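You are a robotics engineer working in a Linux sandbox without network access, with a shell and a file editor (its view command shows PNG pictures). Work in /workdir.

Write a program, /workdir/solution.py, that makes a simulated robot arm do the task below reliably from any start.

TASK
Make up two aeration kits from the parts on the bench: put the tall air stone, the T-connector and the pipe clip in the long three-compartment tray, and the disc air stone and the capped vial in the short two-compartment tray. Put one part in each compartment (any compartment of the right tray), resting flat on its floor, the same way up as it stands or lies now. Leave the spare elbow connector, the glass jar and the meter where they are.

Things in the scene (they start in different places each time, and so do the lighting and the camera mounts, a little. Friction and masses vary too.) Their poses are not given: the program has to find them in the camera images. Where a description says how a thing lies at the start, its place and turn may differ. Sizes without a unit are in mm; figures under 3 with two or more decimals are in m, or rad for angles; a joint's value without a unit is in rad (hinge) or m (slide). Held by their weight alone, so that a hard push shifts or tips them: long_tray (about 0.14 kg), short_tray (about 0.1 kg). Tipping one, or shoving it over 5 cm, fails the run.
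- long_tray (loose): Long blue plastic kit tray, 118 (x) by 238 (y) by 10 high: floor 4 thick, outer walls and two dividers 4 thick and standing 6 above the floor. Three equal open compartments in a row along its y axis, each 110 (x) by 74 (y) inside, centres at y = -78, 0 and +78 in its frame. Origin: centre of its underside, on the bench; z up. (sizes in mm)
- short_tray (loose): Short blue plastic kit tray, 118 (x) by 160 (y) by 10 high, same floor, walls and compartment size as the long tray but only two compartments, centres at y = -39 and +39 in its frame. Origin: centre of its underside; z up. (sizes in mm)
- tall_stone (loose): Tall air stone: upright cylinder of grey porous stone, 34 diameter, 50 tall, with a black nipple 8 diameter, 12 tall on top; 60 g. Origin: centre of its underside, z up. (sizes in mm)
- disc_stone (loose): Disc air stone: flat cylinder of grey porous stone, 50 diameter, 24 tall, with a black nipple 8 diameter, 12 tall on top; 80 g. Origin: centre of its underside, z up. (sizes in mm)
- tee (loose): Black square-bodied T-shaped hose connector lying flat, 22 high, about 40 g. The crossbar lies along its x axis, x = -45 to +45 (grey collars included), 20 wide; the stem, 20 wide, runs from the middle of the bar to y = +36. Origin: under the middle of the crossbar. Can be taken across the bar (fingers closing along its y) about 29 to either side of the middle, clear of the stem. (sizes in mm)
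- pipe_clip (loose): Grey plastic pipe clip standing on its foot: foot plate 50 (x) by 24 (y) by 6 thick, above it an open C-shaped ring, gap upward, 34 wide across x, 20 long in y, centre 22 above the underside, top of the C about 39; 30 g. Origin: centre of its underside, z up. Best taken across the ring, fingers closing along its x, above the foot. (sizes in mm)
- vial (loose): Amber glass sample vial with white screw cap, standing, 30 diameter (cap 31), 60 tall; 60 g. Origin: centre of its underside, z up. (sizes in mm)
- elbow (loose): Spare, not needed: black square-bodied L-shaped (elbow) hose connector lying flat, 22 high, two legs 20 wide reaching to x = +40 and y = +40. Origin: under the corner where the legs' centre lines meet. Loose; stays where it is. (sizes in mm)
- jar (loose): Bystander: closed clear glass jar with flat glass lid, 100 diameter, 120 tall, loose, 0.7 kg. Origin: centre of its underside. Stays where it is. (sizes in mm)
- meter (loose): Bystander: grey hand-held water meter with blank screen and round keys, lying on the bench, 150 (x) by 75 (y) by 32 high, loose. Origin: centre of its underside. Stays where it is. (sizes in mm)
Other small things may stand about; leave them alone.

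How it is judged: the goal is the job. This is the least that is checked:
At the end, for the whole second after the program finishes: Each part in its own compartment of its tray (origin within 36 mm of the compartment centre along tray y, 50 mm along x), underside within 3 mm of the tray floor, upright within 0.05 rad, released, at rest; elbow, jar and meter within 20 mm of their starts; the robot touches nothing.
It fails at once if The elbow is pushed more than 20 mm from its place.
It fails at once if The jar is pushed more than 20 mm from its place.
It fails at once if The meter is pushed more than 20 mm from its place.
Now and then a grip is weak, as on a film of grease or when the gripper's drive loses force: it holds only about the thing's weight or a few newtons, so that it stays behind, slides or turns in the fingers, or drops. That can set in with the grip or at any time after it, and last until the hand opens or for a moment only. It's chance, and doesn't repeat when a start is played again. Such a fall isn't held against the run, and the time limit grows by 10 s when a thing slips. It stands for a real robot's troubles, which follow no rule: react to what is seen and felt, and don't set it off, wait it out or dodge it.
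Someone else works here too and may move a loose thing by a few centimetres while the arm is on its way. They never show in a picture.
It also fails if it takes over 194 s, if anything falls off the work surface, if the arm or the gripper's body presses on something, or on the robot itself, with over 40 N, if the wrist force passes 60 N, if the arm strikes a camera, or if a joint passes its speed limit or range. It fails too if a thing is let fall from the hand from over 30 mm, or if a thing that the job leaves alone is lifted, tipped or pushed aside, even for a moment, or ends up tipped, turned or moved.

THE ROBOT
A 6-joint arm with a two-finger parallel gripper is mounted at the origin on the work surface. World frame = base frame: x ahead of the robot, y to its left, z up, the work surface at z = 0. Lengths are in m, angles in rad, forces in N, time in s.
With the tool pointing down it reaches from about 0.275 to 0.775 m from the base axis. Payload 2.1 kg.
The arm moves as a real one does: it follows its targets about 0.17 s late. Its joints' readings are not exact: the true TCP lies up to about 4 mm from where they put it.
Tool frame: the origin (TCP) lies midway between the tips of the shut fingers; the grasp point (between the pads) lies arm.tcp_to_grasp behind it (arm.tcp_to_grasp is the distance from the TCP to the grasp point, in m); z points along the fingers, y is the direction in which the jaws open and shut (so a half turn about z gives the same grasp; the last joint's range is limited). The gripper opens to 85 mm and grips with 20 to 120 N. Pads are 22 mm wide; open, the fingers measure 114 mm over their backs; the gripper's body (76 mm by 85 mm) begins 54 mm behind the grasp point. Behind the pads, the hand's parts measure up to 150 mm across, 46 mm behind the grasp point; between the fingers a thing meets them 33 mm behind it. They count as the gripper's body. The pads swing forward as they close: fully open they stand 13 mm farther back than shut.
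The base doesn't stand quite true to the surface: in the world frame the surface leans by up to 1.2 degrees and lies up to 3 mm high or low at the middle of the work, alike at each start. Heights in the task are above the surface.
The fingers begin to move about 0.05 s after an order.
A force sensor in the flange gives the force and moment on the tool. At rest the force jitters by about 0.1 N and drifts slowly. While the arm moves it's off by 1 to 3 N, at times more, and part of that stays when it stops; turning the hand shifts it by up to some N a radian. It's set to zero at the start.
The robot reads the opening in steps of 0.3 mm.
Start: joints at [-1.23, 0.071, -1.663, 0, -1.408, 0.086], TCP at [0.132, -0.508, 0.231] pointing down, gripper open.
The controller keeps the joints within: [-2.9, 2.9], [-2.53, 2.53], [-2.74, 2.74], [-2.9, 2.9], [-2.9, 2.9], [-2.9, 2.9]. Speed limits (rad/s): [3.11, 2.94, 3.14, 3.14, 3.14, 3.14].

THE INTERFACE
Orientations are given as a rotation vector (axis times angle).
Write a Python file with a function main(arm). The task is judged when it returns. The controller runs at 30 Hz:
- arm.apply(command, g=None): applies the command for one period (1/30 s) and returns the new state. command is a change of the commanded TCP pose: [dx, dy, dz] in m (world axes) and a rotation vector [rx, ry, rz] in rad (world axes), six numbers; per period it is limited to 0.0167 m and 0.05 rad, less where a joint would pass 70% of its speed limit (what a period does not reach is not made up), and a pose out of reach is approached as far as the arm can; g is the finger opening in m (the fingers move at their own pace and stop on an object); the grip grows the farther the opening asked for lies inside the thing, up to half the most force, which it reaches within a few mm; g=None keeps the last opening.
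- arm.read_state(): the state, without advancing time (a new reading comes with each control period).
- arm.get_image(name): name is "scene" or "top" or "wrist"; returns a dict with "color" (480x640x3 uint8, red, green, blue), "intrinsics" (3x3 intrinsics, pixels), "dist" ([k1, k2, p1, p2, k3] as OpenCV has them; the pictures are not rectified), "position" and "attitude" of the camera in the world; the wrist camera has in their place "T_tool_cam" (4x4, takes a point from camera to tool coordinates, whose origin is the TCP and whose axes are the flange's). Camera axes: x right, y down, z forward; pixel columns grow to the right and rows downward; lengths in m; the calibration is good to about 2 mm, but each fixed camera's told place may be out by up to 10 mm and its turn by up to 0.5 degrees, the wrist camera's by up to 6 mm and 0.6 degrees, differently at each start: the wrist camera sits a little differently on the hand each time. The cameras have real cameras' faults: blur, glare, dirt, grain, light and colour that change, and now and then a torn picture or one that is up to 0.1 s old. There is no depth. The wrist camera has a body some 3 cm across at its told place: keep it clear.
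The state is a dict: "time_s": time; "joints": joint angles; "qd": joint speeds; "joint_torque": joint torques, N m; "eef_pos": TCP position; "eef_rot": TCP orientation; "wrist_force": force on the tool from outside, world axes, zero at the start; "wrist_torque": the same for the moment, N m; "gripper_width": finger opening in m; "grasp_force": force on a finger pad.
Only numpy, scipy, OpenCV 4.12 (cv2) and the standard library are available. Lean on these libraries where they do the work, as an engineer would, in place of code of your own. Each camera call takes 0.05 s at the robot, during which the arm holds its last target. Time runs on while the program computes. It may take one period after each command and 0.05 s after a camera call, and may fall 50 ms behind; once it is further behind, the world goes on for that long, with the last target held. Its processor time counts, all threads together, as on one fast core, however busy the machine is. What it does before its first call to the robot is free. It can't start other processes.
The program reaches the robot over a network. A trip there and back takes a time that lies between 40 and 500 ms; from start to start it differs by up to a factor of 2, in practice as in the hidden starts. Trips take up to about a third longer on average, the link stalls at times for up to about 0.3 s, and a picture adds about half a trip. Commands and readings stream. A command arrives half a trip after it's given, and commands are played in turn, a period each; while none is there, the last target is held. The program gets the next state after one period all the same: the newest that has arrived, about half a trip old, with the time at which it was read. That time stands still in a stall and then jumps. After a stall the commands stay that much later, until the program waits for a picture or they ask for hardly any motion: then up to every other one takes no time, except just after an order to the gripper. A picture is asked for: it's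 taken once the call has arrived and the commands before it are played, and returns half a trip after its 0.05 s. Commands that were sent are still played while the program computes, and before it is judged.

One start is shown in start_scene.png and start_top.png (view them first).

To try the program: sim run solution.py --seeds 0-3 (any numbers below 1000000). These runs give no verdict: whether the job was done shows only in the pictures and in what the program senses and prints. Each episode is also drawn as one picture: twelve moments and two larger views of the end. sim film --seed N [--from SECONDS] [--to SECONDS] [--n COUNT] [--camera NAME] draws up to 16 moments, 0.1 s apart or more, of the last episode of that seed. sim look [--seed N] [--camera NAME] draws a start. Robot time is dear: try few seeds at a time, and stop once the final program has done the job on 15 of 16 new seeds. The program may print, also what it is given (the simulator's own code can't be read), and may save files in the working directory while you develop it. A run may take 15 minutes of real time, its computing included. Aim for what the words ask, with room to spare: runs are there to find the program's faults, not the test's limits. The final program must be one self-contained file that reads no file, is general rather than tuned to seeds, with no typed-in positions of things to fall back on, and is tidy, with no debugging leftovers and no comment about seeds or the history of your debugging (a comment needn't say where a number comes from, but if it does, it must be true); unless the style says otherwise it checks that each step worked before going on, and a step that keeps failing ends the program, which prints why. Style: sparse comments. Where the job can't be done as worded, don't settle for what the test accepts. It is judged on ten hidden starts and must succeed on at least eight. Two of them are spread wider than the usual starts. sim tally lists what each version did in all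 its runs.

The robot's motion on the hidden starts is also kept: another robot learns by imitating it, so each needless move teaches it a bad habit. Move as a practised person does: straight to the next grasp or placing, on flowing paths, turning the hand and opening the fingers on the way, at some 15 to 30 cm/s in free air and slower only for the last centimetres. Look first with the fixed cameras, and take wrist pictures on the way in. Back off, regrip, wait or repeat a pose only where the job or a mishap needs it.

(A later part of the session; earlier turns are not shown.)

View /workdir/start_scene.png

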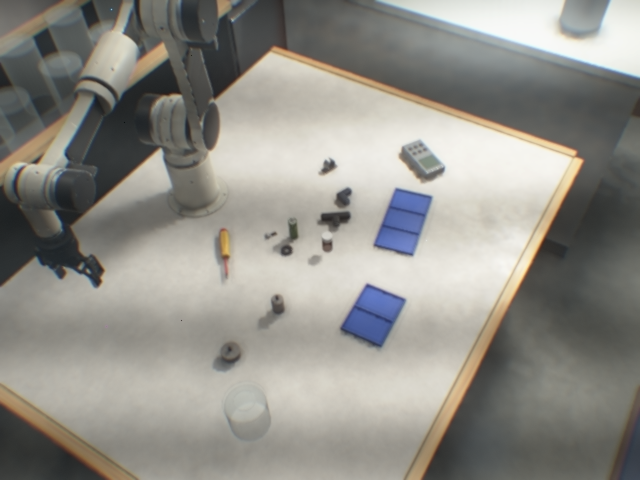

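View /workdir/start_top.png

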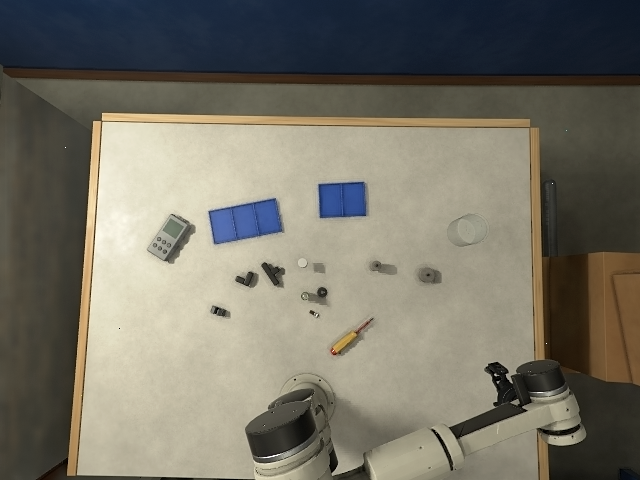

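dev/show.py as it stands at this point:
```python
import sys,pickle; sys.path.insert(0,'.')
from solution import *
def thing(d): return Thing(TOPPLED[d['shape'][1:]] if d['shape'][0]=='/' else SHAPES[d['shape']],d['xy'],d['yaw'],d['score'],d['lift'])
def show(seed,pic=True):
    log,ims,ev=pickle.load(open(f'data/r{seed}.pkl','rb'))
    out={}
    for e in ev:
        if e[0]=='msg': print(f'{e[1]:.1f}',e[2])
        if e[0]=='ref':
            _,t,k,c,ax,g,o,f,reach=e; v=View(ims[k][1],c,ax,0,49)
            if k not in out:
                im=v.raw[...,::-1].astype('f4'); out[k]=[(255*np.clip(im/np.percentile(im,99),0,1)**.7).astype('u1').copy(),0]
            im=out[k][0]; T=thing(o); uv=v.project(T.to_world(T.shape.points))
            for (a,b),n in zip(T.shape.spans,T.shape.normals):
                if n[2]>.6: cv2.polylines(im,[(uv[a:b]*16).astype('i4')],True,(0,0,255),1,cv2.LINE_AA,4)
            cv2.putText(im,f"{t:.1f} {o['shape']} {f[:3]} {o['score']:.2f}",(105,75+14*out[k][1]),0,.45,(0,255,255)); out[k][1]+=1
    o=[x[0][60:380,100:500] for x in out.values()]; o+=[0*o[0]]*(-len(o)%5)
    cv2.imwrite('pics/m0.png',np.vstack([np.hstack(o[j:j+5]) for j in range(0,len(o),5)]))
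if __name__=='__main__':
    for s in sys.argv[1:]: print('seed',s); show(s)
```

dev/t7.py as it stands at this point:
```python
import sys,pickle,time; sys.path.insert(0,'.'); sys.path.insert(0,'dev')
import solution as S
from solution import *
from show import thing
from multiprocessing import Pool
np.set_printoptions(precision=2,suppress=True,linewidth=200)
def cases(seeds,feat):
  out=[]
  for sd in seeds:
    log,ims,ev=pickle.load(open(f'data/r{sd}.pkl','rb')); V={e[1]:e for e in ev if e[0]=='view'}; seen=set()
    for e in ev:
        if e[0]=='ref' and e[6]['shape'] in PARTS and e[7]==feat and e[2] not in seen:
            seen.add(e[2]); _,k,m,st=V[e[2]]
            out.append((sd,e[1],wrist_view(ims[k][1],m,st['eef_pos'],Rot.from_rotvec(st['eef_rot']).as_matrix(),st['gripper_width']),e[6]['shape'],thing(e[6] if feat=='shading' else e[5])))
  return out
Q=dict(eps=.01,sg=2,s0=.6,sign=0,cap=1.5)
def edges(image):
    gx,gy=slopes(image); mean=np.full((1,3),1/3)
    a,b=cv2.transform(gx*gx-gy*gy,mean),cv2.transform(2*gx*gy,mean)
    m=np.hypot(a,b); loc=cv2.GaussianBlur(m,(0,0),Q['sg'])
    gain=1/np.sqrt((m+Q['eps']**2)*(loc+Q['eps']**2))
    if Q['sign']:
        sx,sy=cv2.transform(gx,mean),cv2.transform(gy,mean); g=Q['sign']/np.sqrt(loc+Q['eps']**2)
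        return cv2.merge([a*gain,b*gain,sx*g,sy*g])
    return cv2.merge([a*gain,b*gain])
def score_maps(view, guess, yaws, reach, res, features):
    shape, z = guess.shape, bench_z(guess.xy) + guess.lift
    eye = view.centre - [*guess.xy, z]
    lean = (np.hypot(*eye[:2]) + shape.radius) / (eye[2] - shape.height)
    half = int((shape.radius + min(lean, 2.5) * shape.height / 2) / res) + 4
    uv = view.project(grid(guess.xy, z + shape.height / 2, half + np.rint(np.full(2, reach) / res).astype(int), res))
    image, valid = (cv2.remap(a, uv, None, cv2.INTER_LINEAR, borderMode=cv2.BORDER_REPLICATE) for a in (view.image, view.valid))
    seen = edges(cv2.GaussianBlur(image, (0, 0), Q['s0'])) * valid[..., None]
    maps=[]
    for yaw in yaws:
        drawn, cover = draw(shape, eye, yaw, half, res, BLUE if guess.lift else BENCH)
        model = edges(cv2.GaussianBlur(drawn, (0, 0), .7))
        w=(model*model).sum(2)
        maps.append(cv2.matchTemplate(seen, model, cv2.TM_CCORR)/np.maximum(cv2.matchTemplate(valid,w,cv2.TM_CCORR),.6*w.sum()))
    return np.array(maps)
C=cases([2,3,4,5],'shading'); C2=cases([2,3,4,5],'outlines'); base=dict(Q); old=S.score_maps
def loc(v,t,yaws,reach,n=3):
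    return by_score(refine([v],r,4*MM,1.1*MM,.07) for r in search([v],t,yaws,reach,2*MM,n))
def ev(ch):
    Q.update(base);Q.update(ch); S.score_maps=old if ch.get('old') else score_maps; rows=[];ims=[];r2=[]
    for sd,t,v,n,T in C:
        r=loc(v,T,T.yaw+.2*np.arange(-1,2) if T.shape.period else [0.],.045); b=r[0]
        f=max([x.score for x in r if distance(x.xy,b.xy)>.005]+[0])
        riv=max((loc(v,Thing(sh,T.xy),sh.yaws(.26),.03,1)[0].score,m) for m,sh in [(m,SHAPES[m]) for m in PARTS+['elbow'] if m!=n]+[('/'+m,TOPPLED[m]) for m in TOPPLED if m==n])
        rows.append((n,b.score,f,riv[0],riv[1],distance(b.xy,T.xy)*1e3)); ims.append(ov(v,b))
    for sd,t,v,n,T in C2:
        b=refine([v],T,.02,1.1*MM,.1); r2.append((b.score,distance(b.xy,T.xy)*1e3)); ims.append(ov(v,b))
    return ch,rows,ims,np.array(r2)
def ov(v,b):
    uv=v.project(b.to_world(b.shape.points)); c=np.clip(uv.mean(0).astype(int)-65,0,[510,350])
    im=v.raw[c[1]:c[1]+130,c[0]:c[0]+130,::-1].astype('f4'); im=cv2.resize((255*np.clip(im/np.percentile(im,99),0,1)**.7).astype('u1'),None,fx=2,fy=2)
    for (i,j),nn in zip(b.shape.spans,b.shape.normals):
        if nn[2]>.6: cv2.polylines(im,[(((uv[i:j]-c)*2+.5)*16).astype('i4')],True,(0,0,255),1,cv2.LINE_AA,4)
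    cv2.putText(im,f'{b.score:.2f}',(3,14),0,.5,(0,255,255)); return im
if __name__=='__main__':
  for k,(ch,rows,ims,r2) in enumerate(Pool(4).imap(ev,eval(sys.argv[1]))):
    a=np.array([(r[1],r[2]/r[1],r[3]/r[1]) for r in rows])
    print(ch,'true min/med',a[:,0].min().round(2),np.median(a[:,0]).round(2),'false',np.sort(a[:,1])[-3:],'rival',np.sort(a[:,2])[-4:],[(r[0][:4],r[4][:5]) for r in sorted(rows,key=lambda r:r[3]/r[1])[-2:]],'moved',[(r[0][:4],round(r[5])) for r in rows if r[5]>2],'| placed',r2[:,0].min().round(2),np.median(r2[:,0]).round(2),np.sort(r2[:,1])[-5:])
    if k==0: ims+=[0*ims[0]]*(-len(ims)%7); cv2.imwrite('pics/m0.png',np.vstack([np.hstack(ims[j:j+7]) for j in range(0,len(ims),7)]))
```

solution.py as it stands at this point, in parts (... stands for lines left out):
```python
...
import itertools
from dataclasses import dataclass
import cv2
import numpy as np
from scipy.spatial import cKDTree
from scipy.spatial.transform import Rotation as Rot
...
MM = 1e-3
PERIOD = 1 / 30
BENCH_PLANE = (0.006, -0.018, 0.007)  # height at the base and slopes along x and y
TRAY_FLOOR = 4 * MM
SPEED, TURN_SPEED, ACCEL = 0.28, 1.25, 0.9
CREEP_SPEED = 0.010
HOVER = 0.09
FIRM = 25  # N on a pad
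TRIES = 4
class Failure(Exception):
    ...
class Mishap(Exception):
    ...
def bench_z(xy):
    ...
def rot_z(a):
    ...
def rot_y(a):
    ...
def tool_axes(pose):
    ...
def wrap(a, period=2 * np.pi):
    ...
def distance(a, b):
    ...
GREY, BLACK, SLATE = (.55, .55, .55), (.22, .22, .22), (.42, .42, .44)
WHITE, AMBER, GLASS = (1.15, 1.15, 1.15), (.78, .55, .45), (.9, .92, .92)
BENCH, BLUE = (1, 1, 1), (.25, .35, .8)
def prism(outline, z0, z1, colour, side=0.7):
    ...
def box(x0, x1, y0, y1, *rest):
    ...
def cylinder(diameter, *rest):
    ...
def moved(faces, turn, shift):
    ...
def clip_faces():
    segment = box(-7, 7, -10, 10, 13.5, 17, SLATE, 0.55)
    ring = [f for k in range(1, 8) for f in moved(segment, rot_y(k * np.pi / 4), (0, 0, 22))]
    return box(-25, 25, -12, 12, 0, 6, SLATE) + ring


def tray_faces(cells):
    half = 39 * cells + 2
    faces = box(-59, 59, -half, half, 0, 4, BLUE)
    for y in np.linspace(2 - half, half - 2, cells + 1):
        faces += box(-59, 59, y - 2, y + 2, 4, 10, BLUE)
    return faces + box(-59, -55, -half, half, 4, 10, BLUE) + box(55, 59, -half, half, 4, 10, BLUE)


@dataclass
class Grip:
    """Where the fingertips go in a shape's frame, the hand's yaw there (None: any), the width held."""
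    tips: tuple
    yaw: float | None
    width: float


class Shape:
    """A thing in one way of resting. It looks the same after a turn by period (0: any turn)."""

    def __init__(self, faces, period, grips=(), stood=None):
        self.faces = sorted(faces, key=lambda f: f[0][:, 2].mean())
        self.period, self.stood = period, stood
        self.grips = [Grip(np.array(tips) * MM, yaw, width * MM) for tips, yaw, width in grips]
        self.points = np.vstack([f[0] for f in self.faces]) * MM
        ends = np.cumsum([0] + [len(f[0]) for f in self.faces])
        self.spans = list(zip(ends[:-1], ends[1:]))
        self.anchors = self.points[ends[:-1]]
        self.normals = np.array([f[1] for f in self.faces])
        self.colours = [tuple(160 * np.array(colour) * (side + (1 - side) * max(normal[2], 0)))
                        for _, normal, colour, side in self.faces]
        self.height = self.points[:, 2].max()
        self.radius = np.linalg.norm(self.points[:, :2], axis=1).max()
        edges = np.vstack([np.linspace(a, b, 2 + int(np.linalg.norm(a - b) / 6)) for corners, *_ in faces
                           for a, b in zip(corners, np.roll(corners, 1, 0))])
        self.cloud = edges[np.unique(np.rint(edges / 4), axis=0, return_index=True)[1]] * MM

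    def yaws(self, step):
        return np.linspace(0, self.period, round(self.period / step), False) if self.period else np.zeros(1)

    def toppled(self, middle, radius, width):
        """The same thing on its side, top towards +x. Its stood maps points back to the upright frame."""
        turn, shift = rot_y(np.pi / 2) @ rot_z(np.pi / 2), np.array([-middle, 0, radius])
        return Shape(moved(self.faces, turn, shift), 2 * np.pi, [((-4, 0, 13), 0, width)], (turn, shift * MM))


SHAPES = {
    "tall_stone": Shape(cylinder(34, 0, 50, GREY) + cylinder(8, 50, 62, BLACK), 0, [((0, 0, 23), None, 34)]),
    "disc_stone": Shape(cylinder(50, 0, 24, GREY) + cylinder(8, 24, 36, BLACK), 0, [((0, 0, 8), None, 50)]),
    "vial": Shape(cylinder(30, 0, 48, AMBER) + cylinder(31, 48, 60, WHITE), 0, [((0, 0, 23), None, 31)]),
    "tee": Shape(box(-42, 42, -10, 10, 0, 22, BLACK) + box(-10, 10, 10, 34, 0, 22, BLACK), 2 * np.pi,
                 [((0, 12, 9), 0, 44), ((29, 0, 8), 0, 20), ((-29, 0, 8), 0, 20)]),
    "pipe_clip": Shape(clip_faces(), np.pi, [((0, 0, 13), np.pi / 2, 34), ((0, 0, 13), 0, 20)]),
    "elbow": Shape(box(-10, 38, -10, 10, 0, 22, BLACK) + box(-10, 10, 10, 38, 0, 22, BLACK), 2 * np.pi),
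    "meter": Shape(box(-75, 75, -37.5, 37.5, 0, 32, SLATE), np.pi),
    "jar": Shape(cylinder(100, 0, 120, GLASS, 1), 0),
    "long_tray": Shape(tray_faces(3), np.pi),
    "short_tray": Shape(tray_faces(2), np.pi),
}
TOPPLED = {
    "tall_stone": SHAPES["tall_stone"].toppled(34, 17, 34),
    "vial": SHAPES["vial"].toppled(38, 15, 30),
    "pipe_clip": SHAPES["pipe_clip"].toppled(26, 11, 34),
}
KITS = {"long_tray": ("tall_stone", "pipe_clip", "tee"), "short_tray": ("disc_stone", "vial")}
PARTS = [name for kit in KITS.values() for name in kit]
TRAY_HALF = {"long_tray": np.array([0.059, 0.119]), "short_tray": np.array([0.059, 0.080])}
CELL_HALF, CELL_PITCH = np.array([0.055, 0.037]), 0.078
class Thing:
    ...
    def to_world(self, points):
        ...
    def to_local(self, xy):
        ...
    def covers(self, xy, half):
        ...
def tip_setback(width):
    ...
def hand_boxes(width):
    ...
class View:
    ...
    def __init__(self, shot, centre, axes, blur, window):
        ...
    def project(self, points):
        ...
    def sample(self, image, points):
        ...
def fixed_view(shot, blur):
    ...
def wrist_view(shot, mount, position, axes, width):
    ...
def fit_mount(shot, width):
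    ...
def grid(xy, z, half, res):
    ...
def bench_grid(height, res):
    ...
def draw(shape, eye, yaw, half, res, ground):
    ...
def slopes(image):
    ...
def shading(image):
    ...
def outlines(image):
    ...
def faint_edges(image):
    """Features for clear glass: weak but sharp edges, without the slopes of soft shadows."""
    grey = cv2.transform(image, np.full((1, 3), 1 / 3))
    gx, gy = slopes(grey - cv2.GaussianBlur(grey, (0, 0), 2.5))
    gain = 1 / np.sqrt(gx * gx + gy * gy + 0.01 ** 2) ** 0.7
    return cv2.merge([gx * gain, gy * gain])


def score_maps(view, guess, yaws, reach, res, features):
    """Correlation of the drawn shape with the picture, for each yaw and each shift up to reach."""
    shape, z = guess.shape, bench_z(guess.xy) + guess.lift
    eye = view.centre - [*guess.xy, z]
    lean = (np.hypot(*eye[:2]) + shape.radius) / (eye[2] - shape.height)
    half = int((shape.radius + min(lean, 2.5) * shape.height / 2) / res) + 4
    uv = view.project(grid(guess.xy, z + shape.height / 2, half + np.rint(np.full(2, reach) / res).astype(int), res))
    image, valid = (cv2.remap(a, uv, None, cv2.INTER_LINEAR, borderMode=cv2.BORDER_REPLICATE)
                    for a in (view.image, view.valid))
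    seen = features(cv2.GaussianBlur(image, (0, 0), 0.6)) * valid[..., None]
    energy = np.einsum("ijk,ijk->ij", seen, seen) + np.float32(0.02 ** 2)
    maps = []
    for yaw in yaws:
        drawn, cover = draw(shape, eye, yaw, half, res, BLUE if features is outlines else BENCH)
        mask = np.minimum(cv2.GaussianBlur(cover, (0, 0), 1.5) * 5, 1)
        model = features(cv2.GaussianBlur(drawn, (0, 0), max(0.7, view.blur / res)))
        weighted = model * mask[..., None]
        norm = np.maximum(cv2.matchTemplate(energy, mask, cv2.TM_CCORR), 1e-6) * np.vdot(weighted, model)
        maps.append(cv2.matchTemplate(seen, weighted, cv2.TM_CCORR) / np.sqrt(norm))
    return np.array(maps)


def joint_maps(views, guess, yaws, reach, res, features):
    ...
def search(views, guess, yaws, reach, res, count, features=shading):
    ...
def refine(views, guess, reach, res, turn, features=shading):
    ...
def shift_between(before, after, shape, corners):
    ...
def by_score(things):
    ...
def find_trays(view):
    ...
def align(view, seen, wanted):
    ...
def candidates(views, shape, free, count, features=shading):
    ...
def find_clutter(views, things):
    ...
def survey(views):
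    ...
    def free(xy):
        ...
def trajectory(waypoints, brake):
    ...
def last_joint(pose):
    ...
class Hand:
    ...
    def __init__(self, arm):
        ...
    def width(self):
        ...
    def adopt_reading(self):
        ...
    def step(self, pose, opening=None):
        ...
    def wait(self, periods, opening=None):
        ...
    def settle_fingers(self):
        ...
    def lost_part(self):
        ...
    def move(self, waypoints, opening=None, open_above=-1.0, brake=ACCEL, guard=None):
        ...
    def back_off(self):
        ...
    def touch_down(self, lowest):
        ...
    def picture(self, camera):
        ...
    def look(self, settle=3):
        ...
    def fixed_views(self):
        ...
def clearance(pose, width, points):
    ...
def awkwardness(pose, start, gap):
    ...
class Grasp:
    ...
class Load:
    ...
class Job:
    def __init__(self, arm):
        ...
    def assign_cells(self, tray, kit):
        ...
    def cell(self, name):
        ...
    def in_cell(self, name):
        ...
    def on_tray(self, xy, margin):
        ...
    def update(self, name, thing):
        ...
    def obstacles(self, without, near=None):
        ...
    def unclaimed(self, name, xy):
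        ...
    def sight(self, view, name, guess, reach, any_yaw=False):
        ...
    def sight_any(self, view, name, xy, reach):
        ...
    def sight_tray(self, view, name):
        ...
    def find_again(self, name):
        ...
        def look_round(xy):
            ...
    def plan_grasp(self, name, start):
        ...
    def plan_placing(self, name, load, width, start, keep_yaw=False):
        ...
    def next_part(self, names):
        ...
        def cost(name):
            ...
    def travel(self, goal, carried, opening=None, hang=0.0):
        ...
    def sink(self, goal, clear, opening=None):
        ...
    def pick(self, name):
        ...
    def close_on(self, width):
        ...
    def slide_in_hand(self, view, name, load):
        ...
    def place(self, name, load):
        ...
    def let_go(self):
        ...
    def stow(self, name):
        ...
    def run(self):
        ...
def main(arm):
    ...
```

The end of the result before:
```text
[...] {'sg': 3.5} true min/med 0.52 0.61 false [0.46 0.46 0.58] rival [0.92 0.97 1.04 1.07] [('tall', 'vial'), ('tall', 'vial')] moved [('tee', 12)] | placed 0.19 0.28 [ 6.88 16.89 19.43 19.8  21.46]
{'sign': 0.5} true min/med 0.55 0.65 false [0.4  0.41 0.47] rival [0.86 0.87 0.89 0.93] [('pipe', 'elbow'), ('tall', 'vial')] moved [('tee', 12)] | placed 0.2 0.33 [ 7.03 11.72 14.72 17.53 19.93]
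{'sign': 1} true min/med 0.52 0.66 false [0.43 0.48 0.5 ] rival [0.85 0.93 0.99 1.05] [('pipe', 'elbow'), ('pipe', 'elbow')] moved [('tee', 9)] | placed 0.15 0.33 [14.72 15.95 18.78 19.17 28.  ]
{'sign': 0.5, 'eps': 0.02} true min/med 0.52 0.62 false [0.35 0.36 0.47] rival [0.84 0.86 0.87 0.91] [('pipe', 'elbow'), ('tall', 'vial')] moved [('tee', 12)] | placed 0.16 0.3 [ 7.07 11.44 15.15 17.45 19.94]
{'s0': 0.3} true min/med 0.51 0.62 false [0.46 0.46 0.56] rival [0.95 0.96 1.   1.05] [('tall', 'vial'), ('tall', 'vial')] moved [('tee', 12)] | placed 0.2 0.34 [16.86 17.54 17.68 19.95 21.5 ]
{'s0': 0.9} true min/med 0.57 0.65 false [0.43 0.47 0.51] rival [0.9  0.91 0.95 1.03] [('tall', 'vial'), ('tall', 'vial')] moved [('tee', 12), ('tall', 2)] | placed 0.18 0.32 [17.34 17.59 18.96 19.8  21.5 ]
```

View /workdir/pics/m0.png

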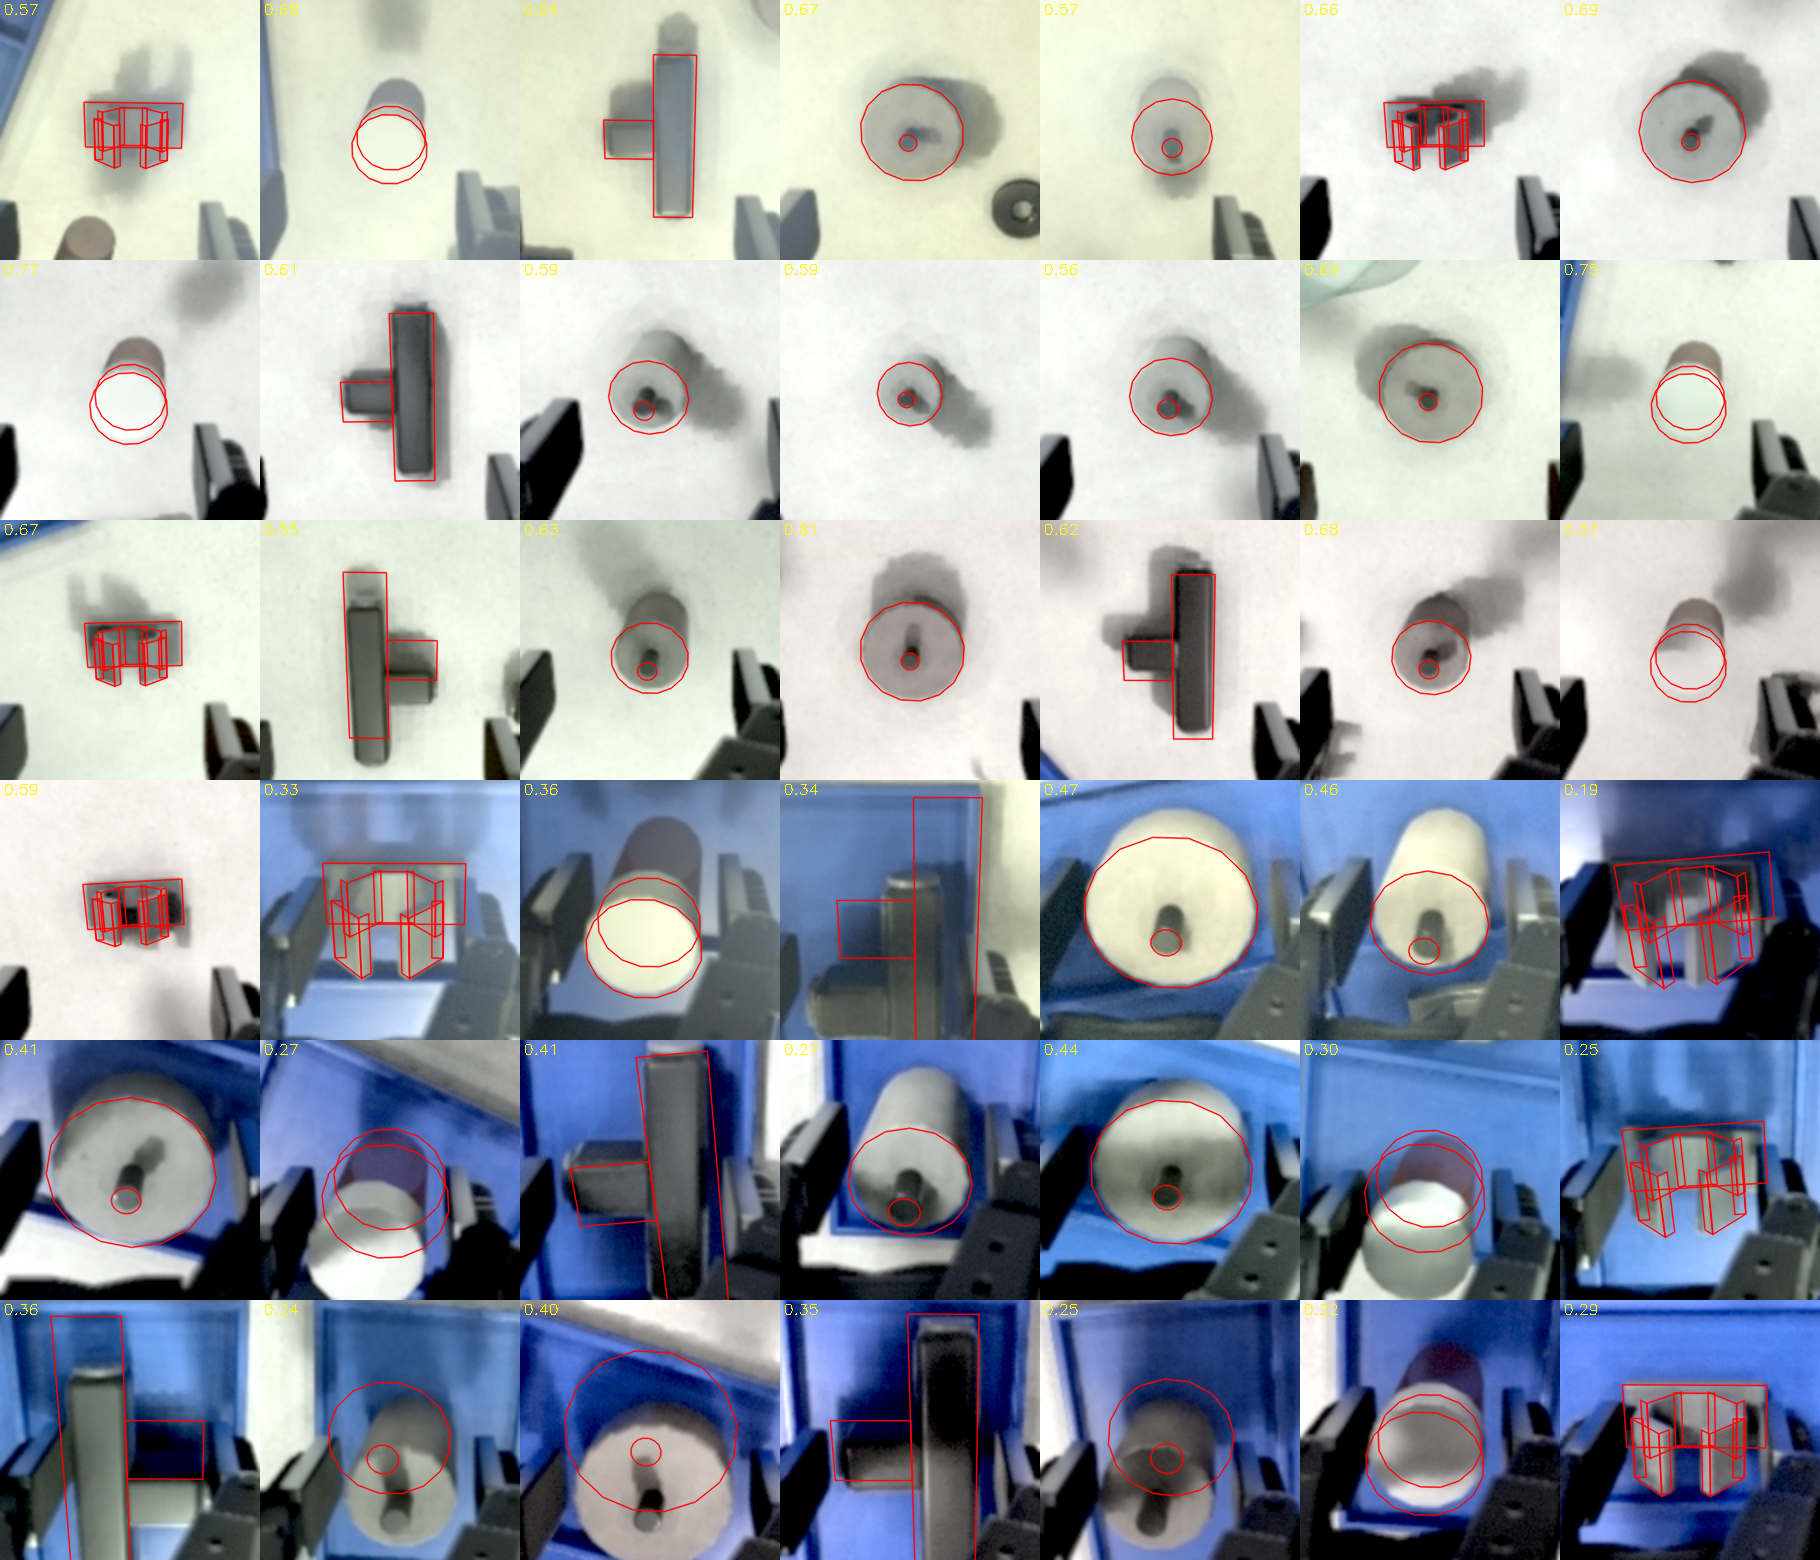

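```bash
cd /workdir; cat > dev/t8.py <<'E'
import sys; sys.path.insert(0,'dev')
from t7 import *
Q.update(sign=.5,eps=.015,sg=1.6); S.score_maps=score_maps
mk={'tee':(lambda L,w,s,sw,h,sh,side:Shape(box(-L,L,-w,w,0,h,BLACK,side/10)+box(-sw,sw,w,s,0,sh,BLACK,side/10),2*np.pi),[42,10,34,10,22,22,7]),
'pipe_clip':(lambda fx,fy,ri,ro,l,y,side:Shape(box(-fx,fx,-fy,fy,0,6,SLATE)+[f for k in range(1,8) for f in moved(box(-l,l,-y,y,ri,ro,SLATE,side/10),rot_y(k*np.pi/4),(0,0,22))],np.pi),[25,12,13.5,17,7,10,5.5]),
'vial':(lambda d,c,z,h:Shape(cylinder(d,0,z,AMBER)+cylinder(c,z,h,WHITE),0),[30,31,48,60]),
'tall_stone':(lambda d,h,n,nh,side:Shape(cylinder(d,0,h,GREY,side/10)+cylinder(n,h,nh,BLACK),0),[34,50,8,62,7])}
def fit(n):
    f,p=mk[n]; cs=[c for c in C if c[3]==n]
    def sc(p):
        sh=f(*p); return np.array([refine([v],Thing(sh,T.xy,T.yaw),.015 if n=='tee' else .004,1.1*MM,.04).score for _,_,v,_,T in cs])
    b=sc(p); print(n,b)
    for it in range(5):
        for i in range(len(p)):
            for d in (-1,1,-.5,.5):
                q=list(p); q[i]+=d; x=sc(q)
                if x.mean()>b.mean()+.001: p,b=q,x; break
    return n,p,b
for r in Pool(4).map(fit,list(mk)): print(r)
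E
OMP_NUM_THREADS=1 python dev/t8.py; python - <<'E'
import pickle,numpy as np
np.set_printoptions(precision=1,suppress=True,linewidth=200)
for sd,a,b in ((2,29.6,31),(3,9,10.4),(2,22.3,23.6)):
  log,ims,ev=pickle.load(open(f'data/r{sd}.pkl','rb')); print(sd)
  for c,g,s in [l for l in log if a<l[2]['time_s']<b][::3]: print(round(s['time_s'],2),round(c[2]*1e3,1),g,s['eef_pos']*1e3,s['wrist_force'],round(s['gripper_width']*1e3,1),round(s['grasp_force']))
E
```

```text
tall_stone [0.58 0.61 0.61 0.57 0.64 0.71]
pipe_clip [0.54 0.66 0.67 0.57]
tee [0.65 0.64 0.57 0.66]
vial [0.69 0.78 0.75 0.58]
('tee', [41, 9, 34, 8, 19, 21, 9], array([0.72, 0.8 , 0.78, 0.73]))
('pipe_clip', [24, 11.5, 15.5, 15, 8, 8.5, 10.5], array([0.64, 0.73, 0.89, 0.75]))
('vial', [29, 30.5, 45, 56], array([0.75, 0.85, 0.83, 0.64]))
('tall_stone', [32.5, 47.5, 7, 58, 9], array([0.69, 0.69, 0.72, 0.7 , 0.71, 0.82]))
2
29.62 -0.3 None [650.4 248.2  17. ] [-3.4  1.4 -1.2] 49.0 11
29.73 -0.3 None [650.3 248.2  12.5] [-3.1  3.1 -0.3] 49.0 11
29.82 -0.3 None [650.6 248.3  10.6] [-3.4  2.4 -0.9] 49.0 11
29.93 -0.3 None [650.8 248.4   9.7] [-3.8  1.9 -0.7] 49.0 11
30.02 -0.3 None [650.8 248.4   8.6] [-3.9  1.7 -0.6] 49.0 11
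30.12 -0.3 None [650.7 248.3   7.3] [-2.8  2.3 -0.7] 49.0 11
30.23 -0.3 None [650.6 248.3   6.2] [-3.4  3.2 -0.5] 49.0 11
30.32 -0.3 None [650.7 248.3   5.2] [-3.1  2.7  1.9] 49.0 11
30.43 -0.3 None [650.7 248.3   4.3] [-3.4  3.   1.8] 49.0 11
30.52 -0.3 None [650.6 248.3   3.2] [-3.7  2.7  1.1] 49.0 11
30.62 -0.3 None [650.6 248.3   2.1] [-3.6  2.5  1.5] 49.0 11
30.73 -0.3 None [650.6 248.3   1.1] [-2.8  2.7  1.3] 49.0 11
30.82 0.0 0.06202099999999999 [650.5 248.3   0. ] [-2.9  2.6  1.4] 49.0 11
30.93 0.0 0.06202099999999999 [650.5 248.3  -1. ] [-3.1  2.1  0.6] 49.7 0
3
9.01 -0.9 None [656.5 265.8  35.5] [ 0.9 -1.2 -1.3] 33.9 7
9.1 -0.3 None [655.8 265.6  26.4] [ 0.9 -0.6 -1.4] 33.9 7
9.21 -0.3 None [655.6 265.6  19.6] [-0.5 -0.8 -1. ] 33.9 7
9.31 -0.3 None [655.8 265.7  17. ] [-0.5 -0.6 -0.9] 33.9 7
9.4 -0.3 None [656.1 265.8  16.2] [-0.4 -0.9 -1.2] 33.9 7
9.5 -0.3 None [656.2 265.9  15.2] [ 0.1 -1.1 -0.4] 33.9 7
9.6 -0.3 None [656.2 265.9  14.1] [-0.2 -0.7 -0.6] 33.9 7
9.71 -0.3 None [656.1 265.9  12.8] [-0.1 -0.7  0.3] 33.9 7
9.81 -0.3 None [656.1 265.9  11.8] [ 0.1 -0.7 -0. ] 33.9 7
9.91 -0.3 None [656.1 265.9  10.8] [ 0.2 -0.8  0.4] 33.9 7
10.01 -0.3 None [656.1 265.9   9.7] [ 0.4 -0.7  0.4] 33.9 7
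10.1 -0.3 None [656.  265.9   8.7] [ 0.7 -0.1 -0.1] 33.9 7
10.21 -0.3 None [656.  265.8   7.6] [ 0.3 -0.8  0.1] 33.9 7
10.31 0.0 0.046887 [656.  265.8   6.6] [-0.1 -1.3 -0.2] 33.9 7
2
22.32 -0.3 None [ 641.4 -206.5   18.9] [-0.1  2.   0.3] 40.8 61
22.43 -0.3 None [ 641.4 -206.5   17.9] [-0.3  1.3 -0.4] 40.8 61
22.53 -0.3 None [ 641.4 -206.6   16.8] [-0.3  1.3 -0.6] 40.8 61
22.62 -0.3 None [ 641.4 -206.6   15.9] [-0.5  1.1 -0.4] 40.8 61
22.73 -0.3 None [ 641.4 -206.6   14.9] [-0.4  1.7  0.1] 40.8 61
22.82 -0.3 None [ 641.4 -206.6   13.9] [-0.1  2.1 -0. ] 40.8 61
22.93 -0.3 None [ 641.4 -206.6   12.9] [-0.2  2.1  0.1] 40.8 61
23.02 -0.3 None [ 641.5 -206.6   12.1] [0.  2.5 2.7] 40.8 61
23.12 3.3 None [ 641.7 -206.6   11.4] [-0.4  2.5  5.1] 40.8 61
23.23 0.0 0.053796 [ 641.9 -206.7   10.6] [0.6 3.  7.3] 40.8 62
23.52 0.5 None [ 641.  -206.5   10.6] [-1.   1.7  0.9] 54.0 0
/workdir/solution.py:78: RuntimeWarning: invalid value encountered in scalar divide
  normal *= np.sign(normal @ (corners.mean(0) - centre)) / np.linalg.norm(normal)
```

```bash
cd /workdir; python - <<'E'
s=open('solution.py').read()
s=s.replace('''box(-42, 42, -10, 10, 0, 22, BLACK) + box(-10, 10, 10, 34, 0, 22, BLACK)''','''box(-42, 42, -9.5, 9.5, 0, 21, BLACK) + box(-9, 9, 9.5, 34, 0, 21, BLACK)''')
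s=s.replace('''box(-10, 38, -10, 10, 0, 22, BLACK) + box(-10, 10, 10, 38, 0, 22, BLACK)''','''box(-9.5, 38, -9.5, 9.5, 0, 21, BLACK) + box(-9.5, 9.5, 9.5, 38, 0, 21, BLACK)''')
s=s.replace("box(-7, 7, -10, 10, 13.5, 17, SLATE, 0.55)","box(-7, 7, -9.5, 9.5, 14, 16.5, SLATE, 0.6)")
open('solution.py','w').write(s)
s=open('dev/t7.py').read()
s=s.replace("Q=dict(eps=.01,sg=2,s0=.6,sign=0,cap=1.5)","Q=dict(eps=.015,sg=1.6,s0=.6,sign=0.5,k=.97,side=1)")
s=s.replace("draw(shape, eye, yaw, half, res, BLUE","draw(flat(shape), eye, yaw, half, res, BLUE")
s=s.replace("def score_maps","""import copy
F={}
def flat(sh):
    key=(id(sh),Q['k'],Q['side'])
    if key not in F:
        c=copy.copy(sh); c.points=sh.points*Q['k']; c.colours=[tuple(160*np.array(col)*(1-Q['side']*(1-side)*(1-max(n[2],0)))) for _,n,col,side in sh.faces]; F[key]=(c,sh)
    return F[key][0]
def score_maps""",1)
s=s.replace("rows.append((n,b.score,f,","""if n=='tee':
            m=score_maps(v,b,[b.yaw],.02,1.1*MM,0)[0]; h=m.shape[0]//2; i,j=np.indices(m.shape); tees.append(round(float(m[np.hypot(i-h,j-h)>5].max()/m.max()),2))
        rows.append((n,b.score,f,""").replace("rows=[];","rows=[];tees=[];").replace("return ch,rows","return (ch,tees),rows")
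open('dev/t7.py','w').write(s)
E
OMP_NUM_THREADS=1 python dev/t7.py "[{},{'k':1},{'k':.95},{'side':.4},{'side':.4,'sign':.3},{'side':.4,'sign':.7},{'side':.2},{'side':.4,'eps':.03},{'side':.4,'s0':.9},{'side':.4,'sg':1.}]" | cut -d'|' -f1
python - <<'E'
import sys,pickle; sys.path.insert(0,'.'); sys.path.insert(0,'dev')
from solution import *
from show import thing
for sd in (2,3,4,5):
    log,ims,ev=pickle.load(open(f'data/r{sd}.pkl','rb')); V={e[1]:e for e in ev if e[0]=='view'}
    def vw(k): _,k,m,st=V[k]; return wrist_view(ims[k][1],m,st['eef_pos'],Rot.from_rotvec(st['eef_rot']).as_matrix(),st['gripper_width'])
    for e in ev:
        if e[0]=='ref' and e[7]=='outlines':
            k=e[2]; T=thing(e[5]); a=vw(k); o=[]
            for j in (1,2):
                b=vw(k-j); a.valid*=b.valid; sh,s=shift_between(b,a,T.shape,a.project(T.to_world(T.shape.points))); o+=[sh,round(s,2)]
            print(sd,e[5]['shape'],*o)
E
```

```text
({}, [0.96, 0.74, 0.93, 0.76]) true min/med 0.58 0.72 false [0.37 0.45 0.96] rival [0.79 0.82 0.83 0.89] [('pipe', 'elbow'), ('vial', 'tall_')] moved [('tee', 14)] 
({'k': 1}, [0.93, 0.78, 0.9, 0.81]) true min/med 0.57 0.68 false [0.38 0.48 0.93] rival [0.83 0.83 0.9  0.91] [('vial', 'tall_'), ('tall', 'vial')] moved [('tee', 13)] 
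({'k': 0.95}, [0.98, 0.72, 0.96, 0.71]) true min/med 0.55 0.72 false [0.38 0.45 1.  ] rival [0.78 0.81 0.86 0.87] [('pipe', 'elbow'), ('vial', 'tall_')] moved [('tee', 14)] 
({'side': 0.4}, [0.97, 0.74, 0.91, 0.77]) true min/med 0.63 0.74 false [0.38 0.46 0.93] rival [0.8  0.8  0.86 0.89] [('tall', 'vial'), ('vial', 'tall_')] moved [('tee', 14)] 
({'side': 0.4, 'sign': 0.3}, [0.96, 0.73, 0.9, 0.76]) true min/med 0.63 0.74 false [0.35 0.44 0.93] rival [0.82 0.86 0.87 0.9 ] [('tall', 'vial'), ('vial', 'tall_')] moved [('tee', 14)] 
({'side': 0.4, 'sign': 0.7}, [0.97, 0.75, 0.91, 0.77]) true min/med 0.63 0.75 false [0.42 0.48 0.93] rival [0.8  0.81 0.86 0.88] [('tall', 'vial'), ('vial', 'tall_')] moved [('tee', 14)] 
({'side': 0.2}, [0.97, 0.74, 0.9, 0.77]) true min/med 0.64 0.74 false [0.4  0.47 0.92] rival [0.84 0.85 0.87 0.96] [('vial', 'tall_'), ('tall', 'vial')] moved [('tee', 14)] 
({'side': 0.4, 'eps': 0.03}, [0.94, 0.72, 0.9, 0.78]) true min/med 0.56 0.67 false [0.32 0.45 0.92] rival [0.8  0.81 0.86 0.87] [('vial', 'tall_'), ('tall', 'vial')] moved [('tee', 14)] 
({'side': 0.4, 's0': 0.9}, [0.97, 0.74, 0.9, 0.76]) true min/med 0.63 0.75 false [0.37 0.47 0.93] rival [0.81 0.83 0.85 0.89] [('tall', 'vial'), ('vial', 'tall_')] moved [('tee', 14)] 
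({'side': 0.4, 'sg': 1.0}, [0.98, 0.75, 0.92, 0.76]) true min/med 0.63 0.77 false [0.39 0.48 0.96] rival [0.81 0.82 0.84 0.93] [('tall', '/tall'), ('vial', 'tall_')] moved [('tee', 14)] 
2 pipe_clip [0 0] 0.71 [-1  0] 0.58
2 vial [0 0] 0.97 [4 0] 0.95
2 tee [ 2 -4] 0.45 [  4 -10] 0.25
2 disc_stone [0 4] 0.76 [3 4] 0.63
2 tall_stone [0 0] 0.87 [-2  0] 0.81
3 pipe_clip [0 6] 0.69 [10  7] 0.45
3 disc_stone [0 0] 0.68 [5 2] 0.55
3 vial [0 1] 0.73 [3 0] 0.77
3 tee [0 0] 0.81 [-1 -1] 0.66
3 tall_stone [0 0] 0.71 [1 0] 0.7
4 disc_stone [0 0] 0.82 [-5 -1] 0.51
4 vial [0 0] 0.94 [3 0] 0.91
4 pipe_clip [-1  1] 0.67 [1 0] 0.56
4 tee [-1  1] 0.54 [2 0] 0.62
4 tall_stone [ 1 -1] 0.61 [-1  0] 0.74
5 disc_stone [-1  0] 0.82 [-2 -1] 0.77
5 tee [0 0] 0.71 [3 0] 0.6
5 tall_stone [1 5] 0.58 [2 2] 0.52
5 vial [ 0 -1] 0.75 [ 3 -1] 0.82
5 pipe_clip [ 0 -1] 0.94 [-1  0] 0.96
```

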